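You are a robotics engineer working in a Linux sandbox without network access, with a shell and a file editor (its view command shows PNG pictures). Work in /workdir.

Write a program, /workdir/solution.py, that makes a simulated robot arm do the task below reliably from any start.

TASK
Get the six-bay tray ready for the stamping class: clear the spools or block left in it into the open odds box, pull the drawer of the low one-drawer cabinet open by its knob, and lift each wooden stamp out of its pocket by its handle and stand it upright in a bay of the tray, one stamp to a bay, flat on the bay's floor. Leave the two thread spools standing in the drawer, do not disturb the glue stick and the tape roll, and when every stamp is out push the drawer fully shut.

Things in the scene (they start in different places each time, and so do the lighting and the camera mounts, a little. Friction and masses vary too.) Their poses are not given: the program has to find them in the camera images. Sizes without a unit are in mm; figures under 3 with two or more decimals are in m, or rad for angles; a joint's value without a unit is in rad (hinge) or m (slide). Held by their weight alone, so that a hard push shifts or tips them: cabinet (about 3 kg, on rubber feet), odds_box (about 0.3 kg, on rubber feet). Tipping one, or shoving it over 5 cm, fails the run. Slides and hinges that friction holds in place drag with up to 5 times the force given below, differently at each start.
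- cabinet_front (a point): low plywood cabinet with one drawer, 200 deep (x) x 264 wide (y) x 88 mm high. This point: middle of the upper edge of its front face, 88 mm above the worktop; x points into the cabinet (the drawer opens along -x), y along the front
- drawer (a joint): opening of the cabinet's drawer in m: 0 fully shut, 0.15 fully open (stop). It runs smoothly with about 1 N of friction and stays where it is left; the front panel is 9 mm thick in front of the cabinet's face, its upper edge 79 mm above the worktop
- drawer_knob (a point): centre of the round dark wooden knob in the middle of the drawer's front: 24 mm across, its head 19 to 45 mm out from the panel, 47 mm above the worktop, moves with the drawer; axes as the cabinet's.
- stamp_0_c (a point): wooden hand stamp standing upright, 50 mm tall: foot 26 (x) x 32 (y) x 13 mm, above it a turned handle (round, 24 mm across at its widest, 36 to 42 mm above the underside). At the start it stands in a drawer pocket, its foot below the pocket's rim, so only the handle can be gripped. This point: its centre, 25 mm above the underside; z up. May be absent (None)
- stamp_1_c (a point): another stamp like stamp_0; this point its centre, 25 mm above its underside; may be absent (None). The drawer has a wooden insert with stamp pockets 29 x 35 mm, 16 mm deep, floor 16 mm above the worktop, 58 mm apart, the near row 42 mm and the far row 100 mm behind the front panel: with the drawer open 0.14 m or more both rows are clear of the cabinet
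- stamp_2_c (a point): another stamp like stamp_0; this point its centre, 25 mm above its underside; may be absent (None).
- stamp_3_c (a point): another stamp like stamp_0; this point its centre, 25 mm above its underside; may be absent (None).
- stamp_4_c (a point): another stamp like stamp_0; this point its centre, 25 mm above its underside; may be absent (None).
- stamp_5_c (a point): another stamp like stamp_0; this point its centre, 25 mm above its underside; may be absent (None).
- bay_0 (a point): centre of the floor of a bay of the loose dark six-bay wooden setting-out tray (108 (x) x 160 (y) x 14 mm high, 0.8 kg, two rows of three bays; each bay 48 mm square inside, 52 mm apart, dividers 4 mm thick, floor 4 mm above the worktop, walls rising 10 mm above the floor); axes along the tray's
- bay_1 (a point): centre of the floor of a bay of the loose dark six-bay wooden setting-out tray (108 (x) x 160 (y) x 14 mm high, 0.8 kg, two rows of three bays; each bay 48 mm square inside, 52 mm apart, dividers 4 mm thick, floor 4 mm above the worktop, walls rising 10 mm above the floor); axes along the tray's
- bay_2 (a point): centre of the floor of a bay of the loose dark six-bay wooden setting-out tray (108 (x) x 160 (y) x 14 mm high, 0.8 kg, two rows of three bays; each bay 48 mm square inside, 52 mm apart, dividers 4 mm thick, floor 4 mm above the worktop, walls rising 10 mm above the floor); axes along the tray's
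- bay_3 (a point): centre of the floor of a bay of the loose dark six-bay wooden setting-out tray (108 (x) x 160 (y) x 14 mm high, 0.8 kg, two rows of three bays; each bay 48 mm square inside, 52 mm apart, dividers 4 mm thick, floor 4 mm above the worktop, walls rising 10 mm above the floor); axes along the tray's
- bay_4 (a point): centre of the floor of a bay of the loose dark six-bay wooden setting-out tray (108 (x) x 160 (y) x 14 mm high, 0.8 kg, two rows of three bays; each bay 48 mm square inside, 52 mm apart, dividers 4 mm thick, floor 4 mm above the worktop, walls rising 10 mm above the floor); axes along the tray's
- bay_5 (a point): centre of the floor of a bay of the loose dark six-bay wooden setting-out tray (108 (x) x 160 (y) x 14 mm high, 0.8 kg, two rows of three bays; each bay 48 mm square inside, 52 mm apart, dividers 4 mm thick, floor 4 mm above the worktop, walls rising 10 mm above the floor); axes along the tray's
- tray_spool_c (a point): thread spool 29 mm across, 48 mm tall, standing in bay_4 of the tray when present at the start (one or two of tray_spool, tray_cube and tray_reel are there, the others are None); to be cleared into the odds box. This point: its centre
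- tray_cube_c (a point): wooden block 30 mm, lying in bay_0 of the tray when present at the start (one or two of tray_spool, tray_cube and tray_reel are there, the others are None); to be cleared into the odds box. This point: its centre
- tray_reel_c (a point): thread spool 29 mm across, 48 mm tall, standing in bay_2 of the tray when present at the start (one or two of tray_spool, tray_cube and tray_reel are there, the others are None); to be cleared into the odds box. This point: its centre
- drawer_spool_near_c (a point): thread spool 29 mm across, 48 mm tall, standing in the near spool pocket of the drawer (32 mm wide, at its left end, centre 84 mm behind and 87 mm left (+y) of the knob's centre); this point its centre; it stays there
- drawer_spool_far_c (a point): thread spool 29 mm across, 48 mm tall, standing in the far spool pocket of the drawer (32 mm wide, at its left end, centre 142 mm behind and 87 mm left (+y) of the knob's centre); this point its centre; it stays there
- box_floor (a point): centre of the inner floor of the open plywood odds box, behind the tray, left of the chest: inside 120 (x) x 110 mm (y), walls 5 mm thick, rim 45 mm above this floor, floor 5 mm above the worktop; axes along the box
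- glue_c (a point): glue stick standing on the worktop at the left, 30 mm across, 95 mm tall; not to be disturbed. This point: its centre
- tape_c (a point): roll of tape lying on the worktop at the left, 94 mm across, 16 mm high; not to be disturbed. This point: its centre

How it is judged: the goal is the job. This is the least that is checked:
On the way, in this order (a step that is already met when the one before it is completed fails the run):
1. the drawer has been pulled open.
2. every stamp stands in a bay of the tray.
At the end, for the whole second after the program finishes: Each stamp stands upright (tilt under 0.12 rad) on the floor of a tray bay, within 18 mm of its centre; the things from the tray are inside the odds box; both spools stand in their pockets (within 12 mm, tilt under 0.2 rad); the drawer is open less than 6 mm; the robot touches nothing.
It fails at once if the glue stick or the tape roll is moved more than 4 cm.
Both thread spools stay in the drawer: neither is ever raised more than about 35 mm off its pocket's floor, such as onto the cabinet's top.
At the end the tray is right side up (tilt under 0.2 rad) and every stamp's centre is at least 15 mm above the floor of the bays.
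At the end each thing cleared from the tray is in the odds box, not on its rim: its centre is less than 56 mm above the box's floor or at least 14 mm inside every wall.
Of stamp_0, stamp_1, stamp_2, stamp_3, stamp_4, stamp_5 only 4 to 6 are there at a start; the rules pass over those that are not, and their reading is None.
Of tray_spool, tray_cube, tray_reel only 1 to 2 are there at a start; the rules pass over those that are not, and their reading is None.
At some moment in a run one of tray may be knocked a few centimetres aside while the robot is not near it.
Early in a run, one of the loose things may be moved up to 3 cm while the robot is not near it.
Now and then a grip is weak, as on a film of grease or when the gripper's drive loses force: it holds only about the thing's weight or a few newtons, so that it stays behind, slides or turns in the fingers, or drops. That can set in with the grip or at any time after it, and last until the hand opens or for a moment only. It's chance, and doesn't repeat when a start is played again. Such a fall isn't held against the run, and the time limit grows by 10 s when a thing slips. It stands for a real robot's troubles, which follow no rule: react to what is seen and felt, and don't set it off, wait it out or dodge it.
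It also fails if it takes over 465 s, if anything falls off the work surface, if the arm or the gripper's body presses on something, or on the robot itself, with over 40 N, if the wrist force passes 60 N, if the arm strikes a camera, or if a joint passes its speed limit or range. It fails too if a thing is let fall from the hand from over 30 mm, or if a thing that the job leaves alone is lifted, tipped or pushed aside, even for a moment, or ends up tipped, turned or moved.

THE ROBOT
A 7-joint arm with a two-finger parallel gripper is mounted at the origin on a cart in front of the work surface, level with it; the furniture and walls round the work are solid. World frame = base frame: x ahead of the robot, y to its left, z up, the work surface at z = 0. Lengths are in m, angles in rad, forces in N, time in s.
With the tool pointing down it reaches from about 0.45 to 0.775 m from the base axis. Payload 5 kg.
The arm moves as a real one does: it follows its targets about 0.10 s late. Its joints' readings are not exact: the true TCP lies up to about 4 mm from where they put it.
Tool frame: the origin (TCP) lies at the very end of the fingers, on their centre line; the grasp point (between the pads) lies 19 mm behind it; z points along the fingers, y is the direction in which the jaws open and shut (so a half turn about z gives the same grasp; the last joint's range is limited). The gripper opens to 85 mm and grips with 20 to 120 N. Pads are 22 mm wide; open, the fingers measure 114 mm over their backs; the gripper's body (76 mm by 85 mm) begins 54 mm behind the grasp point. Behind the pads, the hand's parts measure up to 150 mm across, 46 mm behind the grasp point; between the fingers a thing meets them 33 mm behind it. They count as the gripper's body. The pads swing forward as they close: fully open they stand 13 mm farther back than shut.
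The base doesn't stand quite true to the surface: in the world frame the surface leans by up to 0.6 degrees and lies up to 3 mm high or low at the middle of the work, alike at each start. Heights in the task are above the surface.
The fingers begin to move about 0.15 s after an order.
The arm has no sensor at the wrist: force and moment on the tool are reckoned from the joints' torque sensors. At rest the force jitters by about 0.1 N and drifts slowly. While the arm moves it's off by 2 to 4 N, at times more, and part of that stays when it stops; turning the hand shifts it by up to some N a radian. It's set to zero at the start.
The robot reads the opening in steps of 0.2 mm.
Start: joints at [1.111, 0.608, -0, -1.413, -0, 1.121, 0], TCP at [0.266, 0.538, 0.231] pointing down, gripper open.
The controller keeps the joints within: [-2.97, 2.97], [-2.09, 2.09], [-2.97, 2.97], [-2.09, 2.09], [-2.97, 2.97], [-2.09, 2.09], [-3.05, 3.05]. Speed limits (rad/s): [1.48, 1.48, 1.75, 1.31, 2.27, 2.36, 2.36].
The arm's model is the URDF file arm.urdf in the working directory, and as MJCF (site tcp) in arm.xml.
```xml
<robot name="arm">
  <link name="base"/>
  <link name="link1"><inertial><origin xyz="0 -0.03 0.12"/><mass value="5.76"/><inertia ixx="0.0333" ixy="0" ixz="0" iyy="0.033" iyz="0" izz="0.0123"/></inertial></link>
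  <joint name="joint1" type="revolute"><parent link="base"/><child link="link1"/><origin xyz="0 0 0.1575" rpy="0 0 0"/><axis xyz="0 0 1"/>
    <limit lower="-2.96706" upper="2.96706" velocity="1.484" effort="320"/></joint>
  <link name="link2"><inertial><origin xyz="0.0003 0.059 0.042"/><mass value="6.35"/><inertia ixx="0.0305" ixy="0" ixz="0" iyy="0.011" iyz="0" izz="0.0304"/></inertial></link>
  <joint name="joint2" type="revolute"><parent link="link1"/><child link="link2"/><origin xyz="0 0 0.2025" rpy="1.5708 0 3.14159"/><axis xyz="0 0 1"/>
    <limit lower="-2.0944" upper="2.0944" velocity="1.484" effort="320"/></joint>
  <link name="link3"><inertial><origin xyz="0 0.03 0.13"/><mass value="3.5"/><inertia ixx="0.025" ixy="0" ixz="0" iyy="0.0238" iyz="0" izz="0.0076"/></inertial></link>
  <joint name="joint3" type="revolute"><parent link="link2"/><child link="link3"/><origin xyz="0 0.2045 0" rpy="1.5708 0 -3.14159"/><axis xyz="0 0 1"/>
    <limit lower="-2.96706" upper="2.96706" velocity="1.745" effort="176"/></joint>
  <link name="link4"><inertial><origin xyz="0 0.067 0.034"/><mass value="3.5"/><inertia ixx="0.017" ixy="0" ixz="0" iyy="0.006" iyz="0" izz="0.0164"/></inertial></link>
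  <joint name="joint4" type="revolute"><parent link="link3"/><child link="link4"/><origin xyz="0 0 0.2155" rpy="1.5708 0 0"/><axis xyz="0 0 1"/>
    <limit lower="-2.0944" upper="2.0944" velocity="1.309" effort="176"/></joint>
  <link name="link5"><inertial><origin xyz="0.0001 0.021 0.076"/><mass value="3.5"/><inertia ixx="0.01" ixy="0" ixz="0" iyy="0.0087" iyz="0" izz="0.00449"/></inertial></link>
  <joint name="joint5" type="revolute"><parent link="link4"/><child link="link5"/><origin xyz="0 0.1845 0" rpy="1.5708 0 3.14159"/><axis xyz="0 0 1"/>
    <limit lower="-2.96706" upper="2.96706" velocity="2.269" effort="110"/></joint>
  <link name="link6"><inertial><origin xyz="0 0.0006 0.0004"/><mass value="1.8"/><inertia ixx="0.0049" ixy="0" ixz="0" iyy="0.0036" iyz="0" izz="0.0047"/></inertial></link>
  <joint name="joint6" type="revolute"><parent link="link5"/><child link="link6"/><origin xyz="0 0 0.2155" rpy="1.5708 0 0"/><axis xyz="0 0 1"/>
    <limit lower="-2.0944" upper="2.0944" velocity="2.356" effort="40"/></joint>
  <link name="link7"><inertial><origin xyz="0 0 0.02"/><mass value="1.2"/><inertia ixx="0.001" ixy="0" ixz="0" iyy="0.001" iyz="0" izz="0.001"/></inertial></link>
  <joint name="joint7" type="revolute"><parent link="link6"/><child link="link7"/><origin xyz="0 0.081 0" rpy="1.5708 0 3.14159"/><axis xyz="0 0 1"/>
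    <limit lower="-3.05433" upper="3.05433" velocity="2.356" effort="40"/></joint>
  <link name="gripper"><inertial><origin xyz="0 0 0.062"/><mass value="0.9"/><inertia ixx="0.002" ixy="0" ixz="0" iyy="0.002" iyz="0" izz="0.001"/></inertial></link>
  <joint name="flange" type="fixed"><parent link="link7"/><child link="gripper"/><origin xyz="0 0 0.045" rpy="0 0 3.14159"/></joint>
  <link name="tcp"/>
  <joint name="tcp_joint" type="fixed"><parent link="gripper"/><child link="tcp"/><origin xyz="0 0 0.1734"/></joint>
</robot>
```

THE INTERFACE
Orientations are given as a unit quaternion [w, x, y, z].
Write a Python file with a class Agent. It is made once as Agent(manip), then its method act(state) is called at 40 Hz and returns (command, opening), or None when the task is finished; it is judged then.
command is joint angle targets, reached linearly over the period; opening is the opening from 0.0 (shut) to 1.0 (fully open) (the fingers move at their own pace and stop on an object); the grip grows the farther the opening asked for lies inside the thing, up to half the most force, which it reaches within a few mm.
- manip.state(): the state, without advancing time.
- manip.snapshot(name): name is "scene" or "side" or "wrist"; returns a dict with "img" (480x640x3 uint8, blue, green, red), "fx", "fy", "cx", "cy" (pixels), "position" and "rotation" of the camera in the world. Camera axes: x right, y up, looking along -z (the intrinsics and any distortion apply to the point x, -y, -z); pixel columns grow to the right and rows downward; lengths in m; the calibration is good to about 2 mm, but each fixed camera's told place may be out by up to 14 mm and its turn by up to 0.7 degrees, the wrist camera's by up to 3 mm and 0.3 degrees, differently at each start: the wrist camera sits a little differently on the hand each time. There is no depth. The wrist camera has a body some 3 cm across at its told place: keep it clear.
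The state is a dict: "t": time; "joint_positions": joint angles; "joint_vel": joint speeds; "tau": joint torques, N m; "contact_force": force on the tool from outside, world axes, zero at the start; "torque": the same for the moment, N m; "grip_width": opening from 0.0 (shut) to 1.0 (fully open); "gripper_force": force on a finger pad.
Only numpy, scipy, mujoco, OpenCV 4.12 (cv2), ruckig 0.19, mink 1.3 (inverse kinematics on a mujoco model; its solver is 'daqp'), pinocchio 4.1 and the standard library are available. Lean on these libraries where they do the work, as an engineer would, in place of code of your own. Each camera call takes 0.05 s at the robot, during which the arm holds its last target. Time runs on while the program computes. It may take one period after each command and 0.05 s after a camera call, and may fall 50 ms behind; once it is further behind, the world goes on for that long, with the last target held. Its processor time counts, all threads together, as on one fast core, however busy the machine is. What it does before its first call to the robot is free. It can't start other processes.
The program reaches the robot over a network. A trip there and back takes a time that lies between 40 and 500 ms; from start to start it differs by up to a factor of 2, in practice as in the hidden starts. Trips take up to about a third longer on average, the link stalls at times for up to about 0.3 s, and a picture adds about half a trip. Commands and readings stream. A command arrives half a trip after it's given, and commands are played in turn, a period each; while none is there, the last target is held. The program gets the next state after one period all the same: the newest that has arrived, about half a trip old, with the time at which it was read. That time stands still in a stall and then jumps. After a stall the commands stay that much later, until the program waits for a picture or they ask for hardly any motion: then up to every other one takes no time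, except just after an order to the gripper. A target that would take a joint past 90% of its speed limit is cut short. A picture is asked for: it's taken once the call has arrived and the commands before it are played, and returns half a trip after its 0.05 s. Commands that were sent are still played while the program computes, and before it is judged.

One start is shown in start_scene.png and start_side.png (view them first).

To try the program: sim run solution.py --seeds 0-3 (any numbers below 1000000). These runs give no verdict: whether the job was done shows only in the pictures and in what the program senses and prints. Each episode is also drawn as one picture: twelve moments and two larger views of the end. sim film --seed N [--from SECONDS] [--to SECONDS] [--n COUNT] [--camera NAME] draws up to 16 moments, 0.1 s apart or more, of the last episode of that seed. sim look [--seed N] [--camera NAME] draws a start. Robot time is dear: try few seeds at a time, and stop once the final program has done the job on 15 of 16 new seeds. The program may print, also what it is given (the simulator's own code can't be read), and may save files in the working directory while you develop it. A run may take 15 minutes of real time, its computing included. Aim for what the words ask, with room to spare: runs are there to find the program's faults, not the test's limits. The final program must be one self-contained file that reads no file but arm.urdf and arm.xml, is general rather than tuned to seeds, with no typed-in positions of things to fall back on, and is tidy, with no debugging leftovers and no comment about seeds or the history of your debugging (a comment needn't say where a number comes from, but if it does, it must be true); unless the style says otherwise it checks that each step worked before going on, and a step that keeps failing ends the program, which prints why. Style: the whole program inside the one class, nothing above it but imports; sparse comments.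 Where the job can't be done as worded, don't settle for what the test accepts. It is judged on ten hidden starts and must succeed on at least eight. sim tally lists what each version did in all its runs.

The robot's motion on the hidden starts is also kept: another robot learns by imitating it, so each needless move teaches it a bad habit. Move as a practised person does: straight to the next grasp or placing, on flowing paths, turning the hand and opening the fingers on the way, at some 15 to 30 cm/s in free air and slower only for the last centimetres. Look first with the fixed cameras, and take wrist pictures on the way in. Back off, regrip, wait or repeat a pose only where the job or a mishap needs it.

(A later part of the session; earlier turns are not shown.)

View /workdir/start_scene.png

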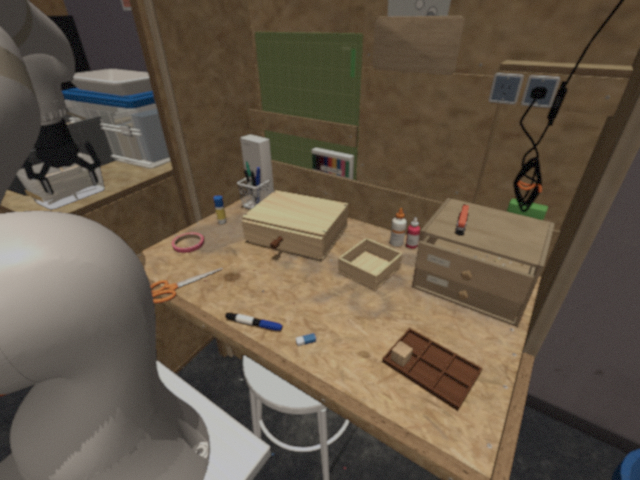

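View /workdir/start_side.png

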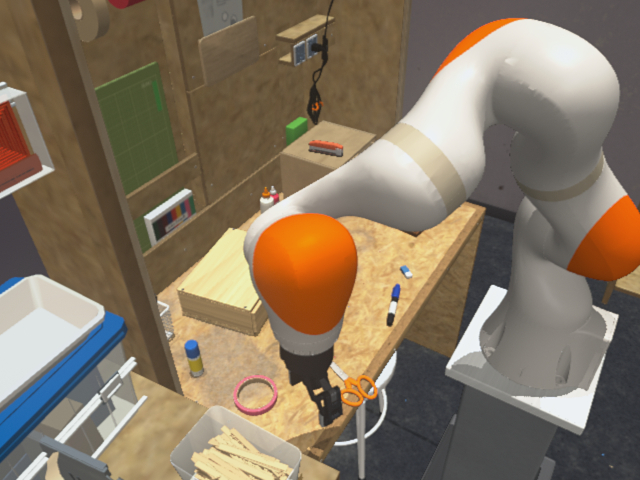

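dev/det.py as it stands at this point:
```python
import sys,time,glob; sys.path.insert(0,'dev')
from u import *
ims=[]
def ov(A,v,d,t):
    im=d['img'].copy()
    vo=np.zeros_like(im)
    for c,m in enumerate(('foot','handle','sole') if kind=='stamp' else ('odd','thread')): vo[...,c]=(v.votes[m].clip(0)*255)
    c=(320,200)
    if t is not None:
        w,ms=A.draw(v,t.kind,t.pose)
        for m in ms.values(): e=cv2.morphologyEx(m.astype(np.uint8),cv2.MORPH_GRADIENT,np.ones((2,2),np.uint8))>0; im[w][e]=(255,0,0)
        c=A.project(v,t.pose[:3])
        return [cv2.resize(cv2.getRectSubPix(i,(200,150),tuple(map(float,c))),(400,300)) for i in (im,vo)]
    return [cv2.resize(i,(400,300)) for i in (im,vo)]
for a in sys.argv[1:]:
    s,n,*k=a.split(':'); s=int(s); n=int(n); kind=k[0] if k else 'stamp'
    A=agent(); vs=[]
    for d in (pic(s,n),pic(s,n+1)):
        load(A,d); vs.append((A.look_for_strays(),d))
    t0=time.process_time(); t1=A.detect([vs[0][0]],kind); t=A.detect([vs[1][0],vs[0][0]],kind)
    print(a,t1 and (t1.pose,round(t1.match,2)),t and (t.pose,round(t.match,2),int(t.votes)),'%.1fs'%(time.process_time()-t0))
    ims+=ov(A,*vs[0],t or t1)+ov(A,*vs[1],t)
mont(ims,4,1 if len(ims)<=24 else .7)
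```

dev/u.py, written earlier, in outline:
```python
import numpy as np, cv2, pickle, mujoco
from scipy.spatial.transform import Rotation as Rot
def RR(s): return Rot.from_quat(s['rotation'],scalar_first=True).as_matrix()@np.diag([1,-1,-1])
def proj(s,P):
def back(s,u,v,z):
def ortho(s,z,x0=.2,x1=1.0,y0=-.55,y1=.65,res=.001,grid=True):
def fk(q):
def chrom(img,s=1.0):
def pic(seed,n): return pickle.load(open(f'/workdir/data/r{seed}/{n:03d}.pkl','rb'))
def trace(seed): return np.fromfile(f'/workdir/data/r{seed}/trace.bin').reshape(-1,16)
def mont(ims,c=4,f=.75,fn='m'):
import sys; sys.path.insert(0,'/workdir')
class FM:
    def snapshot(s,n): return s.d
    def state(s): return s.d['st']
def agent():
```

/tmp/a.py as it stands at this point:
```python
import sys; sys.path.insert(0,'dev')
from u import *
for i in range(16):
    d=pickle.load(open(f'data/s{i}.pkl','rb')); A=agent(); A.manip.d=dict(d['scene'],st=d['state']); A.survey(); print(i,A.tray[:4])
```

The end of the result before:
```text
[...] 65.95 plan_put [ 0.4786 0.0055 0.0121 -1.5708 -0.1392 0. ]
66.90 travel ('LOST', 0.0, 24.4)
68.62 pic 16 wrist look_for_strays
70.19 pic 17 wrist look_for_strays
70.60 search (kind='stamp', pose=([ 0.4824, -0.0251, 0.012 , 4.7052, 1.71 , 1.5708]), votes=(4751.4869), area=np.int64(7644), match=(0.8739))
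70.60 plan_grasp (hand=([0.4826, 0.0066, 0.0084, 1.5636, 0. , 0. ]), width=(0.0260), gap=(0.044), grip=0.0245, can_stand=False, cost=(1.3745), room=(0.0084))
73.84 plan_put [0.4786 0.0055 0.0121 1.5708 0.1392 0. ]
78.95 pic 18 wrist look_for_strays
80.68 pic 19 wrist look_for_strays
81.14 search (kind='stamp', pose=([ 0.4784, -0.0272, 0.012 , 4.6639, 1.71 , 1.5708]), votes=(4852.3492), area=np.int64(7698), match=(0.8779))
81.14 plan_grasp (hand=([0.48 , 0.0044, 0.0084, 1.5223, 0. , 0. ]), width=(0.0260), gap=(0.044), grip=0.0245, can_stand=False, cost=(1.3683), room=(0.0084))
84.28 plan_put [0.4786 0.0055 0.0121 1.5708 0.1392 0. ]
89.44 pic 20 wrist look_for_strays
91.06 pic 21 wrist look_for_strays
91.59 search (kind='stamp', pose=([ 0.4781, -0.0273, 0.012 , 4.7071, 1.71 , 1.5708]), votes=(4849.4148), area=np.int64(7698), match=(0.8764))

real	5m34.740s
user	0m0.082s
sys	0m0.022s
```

```bash
cd /workdir; python dev/det.py 14:2:spool 14:8 14:10 19:3:spool 19:10; cat > /tmp/a.py <<'E'
import sys; sys.path.insert(0,'dev')
from u import *
E=pickle.load(open('data/e1.pkl','rb'))[0]; s=pickle.load(open('data/s0.pkl','rb'))['scene']
a=cv2.resize(s['img'][180:340,390:570],None,fx=5,fy=5,interpolation=cv2.INTER_CUBIC); b=cv2.resize(E['si']['img'][100:260,240:420],None,fx=5,fy=5,interpolation=cv2.INTER_CUBIC)
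cv2.imwrite('pics/o.png',np.hstack([a,b]))
E
python /tmp/a.py
```

View /workdir/pics/m.png

View /workdir/pics/o.png

```text
14:2:spool (array([ 0.5453, -0.2325,  0.0145,  1.6447,  1.5708,  0.    ]), np.float64(0.73)) (array([ 0.5458, -0.232 ,  0.0145,  1.6458,  1.5708,  0.    ]), np.float64(0.69), 6865) 0.8s
14:8 None None 1.0s
14:10 (array([ 0.447 , -0.4   ,  0.0114,  4.8893,  1.71  ,  1.5708]), np.float64(0.45)) (array([ 0.4494, -0.3985,  0.018 ,  4.8827,  1.71  ,  1.5708]), np.float64(0.63), 4919) 1.7s
19:3:spool (array([ 0.6771, -0.085 ,  0.0129,  2.7703,  1.4306,  0.0599]), np.float64(0.86)) (array([ 0.6776, -0.0834,  0.0162,  2.7373,  1.726 , -0.7126]), np.float64(0.75), 7560) 1.5s
19:10 (array([ 0.4496, -0.2489,  0.0135,  4.7423,  1.71  ,  1.5708]), np.float64(0.89)) (array([ 0.4505, -0.2494,  0.0151,  4.7174,  1.6974,  1.5061]), np.float64(0.86), 5000) 2.4s
```

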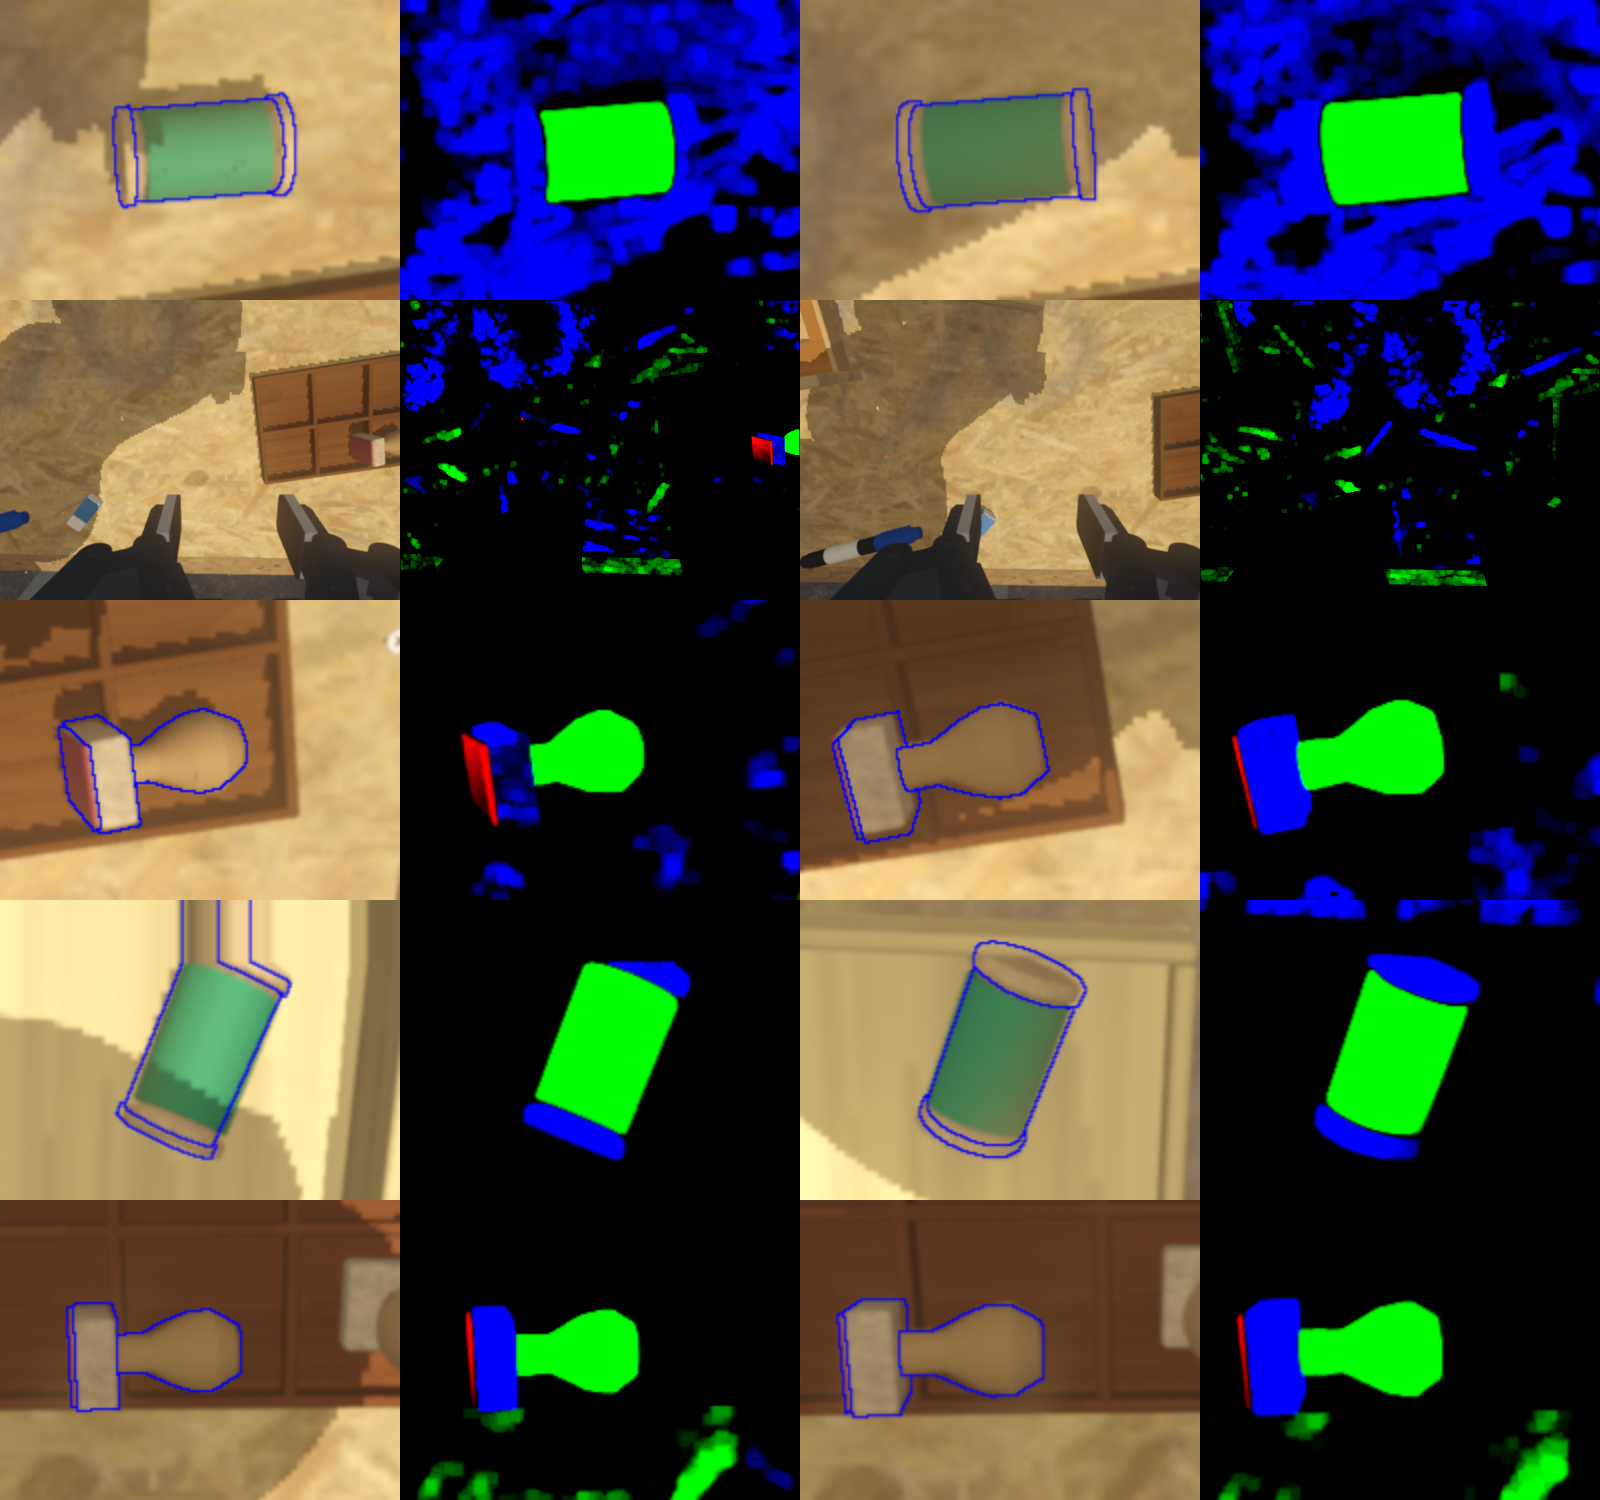

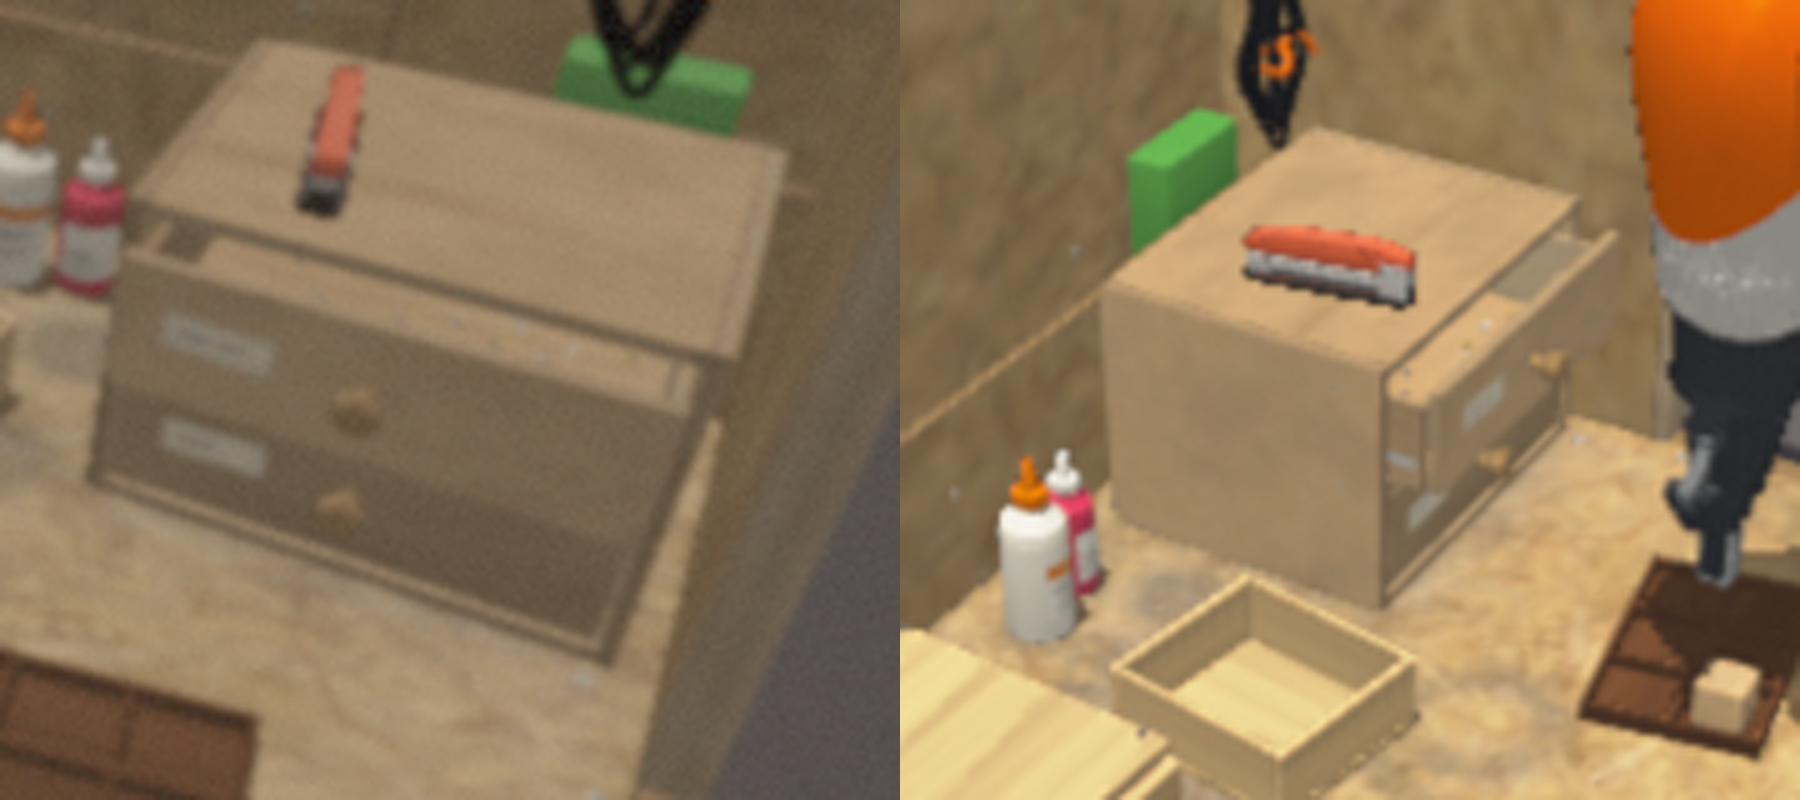

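```bash
cd /workdir; cat > /tmp/a.py <<'E'
import sys; sys.path.insert(0,'dev')
from u import *
E=pickle.load(open('data/e1.pkl','rb'))[0]; s=pickle.load(open('data/s0.pkl','rb'))['scene']; si=E['si']
def tri(a,b):
    a=(390+a[0]/5-.4,180+a[1]/5-.4); b=(240+(b[0]-900)/5-.4,100+b[1]/5-.4)
    z=min(np.arange(-.03,.25,.001),key=lambda z:np.linalg.norm(back(s,*a,z)-back(si,*b,z))); return back(s,*a,z),back(si,*b,z)
for n,a,b in [('top FL',(135,195),(1385,372)),('top FR',(738,358),(1578,198)),('top BL',(262,40),(1105,282)),('top BR',(788,150),(1315,127)),('bot FL',(88,482),(1382,606)),('drw L',(128,255),(1428,408)),('drw R',(688,418),(1618,232)),('knob',(355,412),(1558,362))]: print(n,*tri(a,b))
print('wrist bot FL',back(E['box'],568,164,0))
for i in range(16):
    d=pickle.load(open(f'data/s{i}.pkl','rb')); A=agent(); A.manip.d=dict(d['scene'],st=d['state']); A.survey(); v=A.look('scene')
    print(i,A.find_rim(v,'chest',(.172,.24,.166),A.pose(A.box[0]+.09,A.box[1]-.25),(.1,.1,.12),.003)[:4])
E
python /tmp/a.py
```

```text
top FL [ 0.6819 -0.2031  0.157 ] [ 0.641  -0.1849  0.157 ]
top FR [ 0.6888 -0.4612  0.149 ] [ 0.6499 -0.4398  0.149 ]
top BL [ 0.8755 -0.2057  0.159 ] [ 0.8339 -0.1814  0.159 ]
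top BR [ 0.8869 -0.4616  0.153 ] [ 0.8397 -0.4286  0.153 ]
bot FL [ 0.6726 -0.2026 -0.015 ] [ 0.6443 -0.1922 -0.015 ]
drw L [ 0.6585 -0.2105  0.138 ] [ 0.6156 -0.191   0.138 ]
drw R [ 0.6512 -0.45    0.138 ] [ 0.6167 -0.432   0.138 ]
knob [ 0.6275 -0.3288  0.11  ] [ 0.596  -0.3157  0.11  ]
wrist bot FL [ 0.65   -0.2051  0.    ]
0 [ 0.7587 -0.3334  0.     -0.04  ]
1 [ 0.7564 -0.3256  0.     -0.04  ]
2 [ 0.7439 -0.3192  0.     -0.04  ]
3 [ 0.7532 -0.3168  0.      0.    ]
4 [ 0.755 -0.319  0.     0.   ]
5 [ 0.7621 -0.3226  0.      0.    ]
6 [ 0.7907 -0.3134  0.      0.    ]
7 [ 0.7419 -0.3235  0.      0.    ]
8 [ 0.7928 -0.327   0.      0.    ]
9 [ 0.7573 -0.3215  0.      0.    ]
10 [ 0.7895 -0.3216  0.      0.    ]
11 [ 0.74  -0.325  0.     0.   ]
12 [ 0.7579 -0.3286  0.     -0.04  ]
13 [ 0.7723 -0.3227  0.      0.    ]
14 [ 0.7746 -0.3137  0.      0.    ]
15 [ 0.7461 -0.3345  0.     -0.04  ]
```

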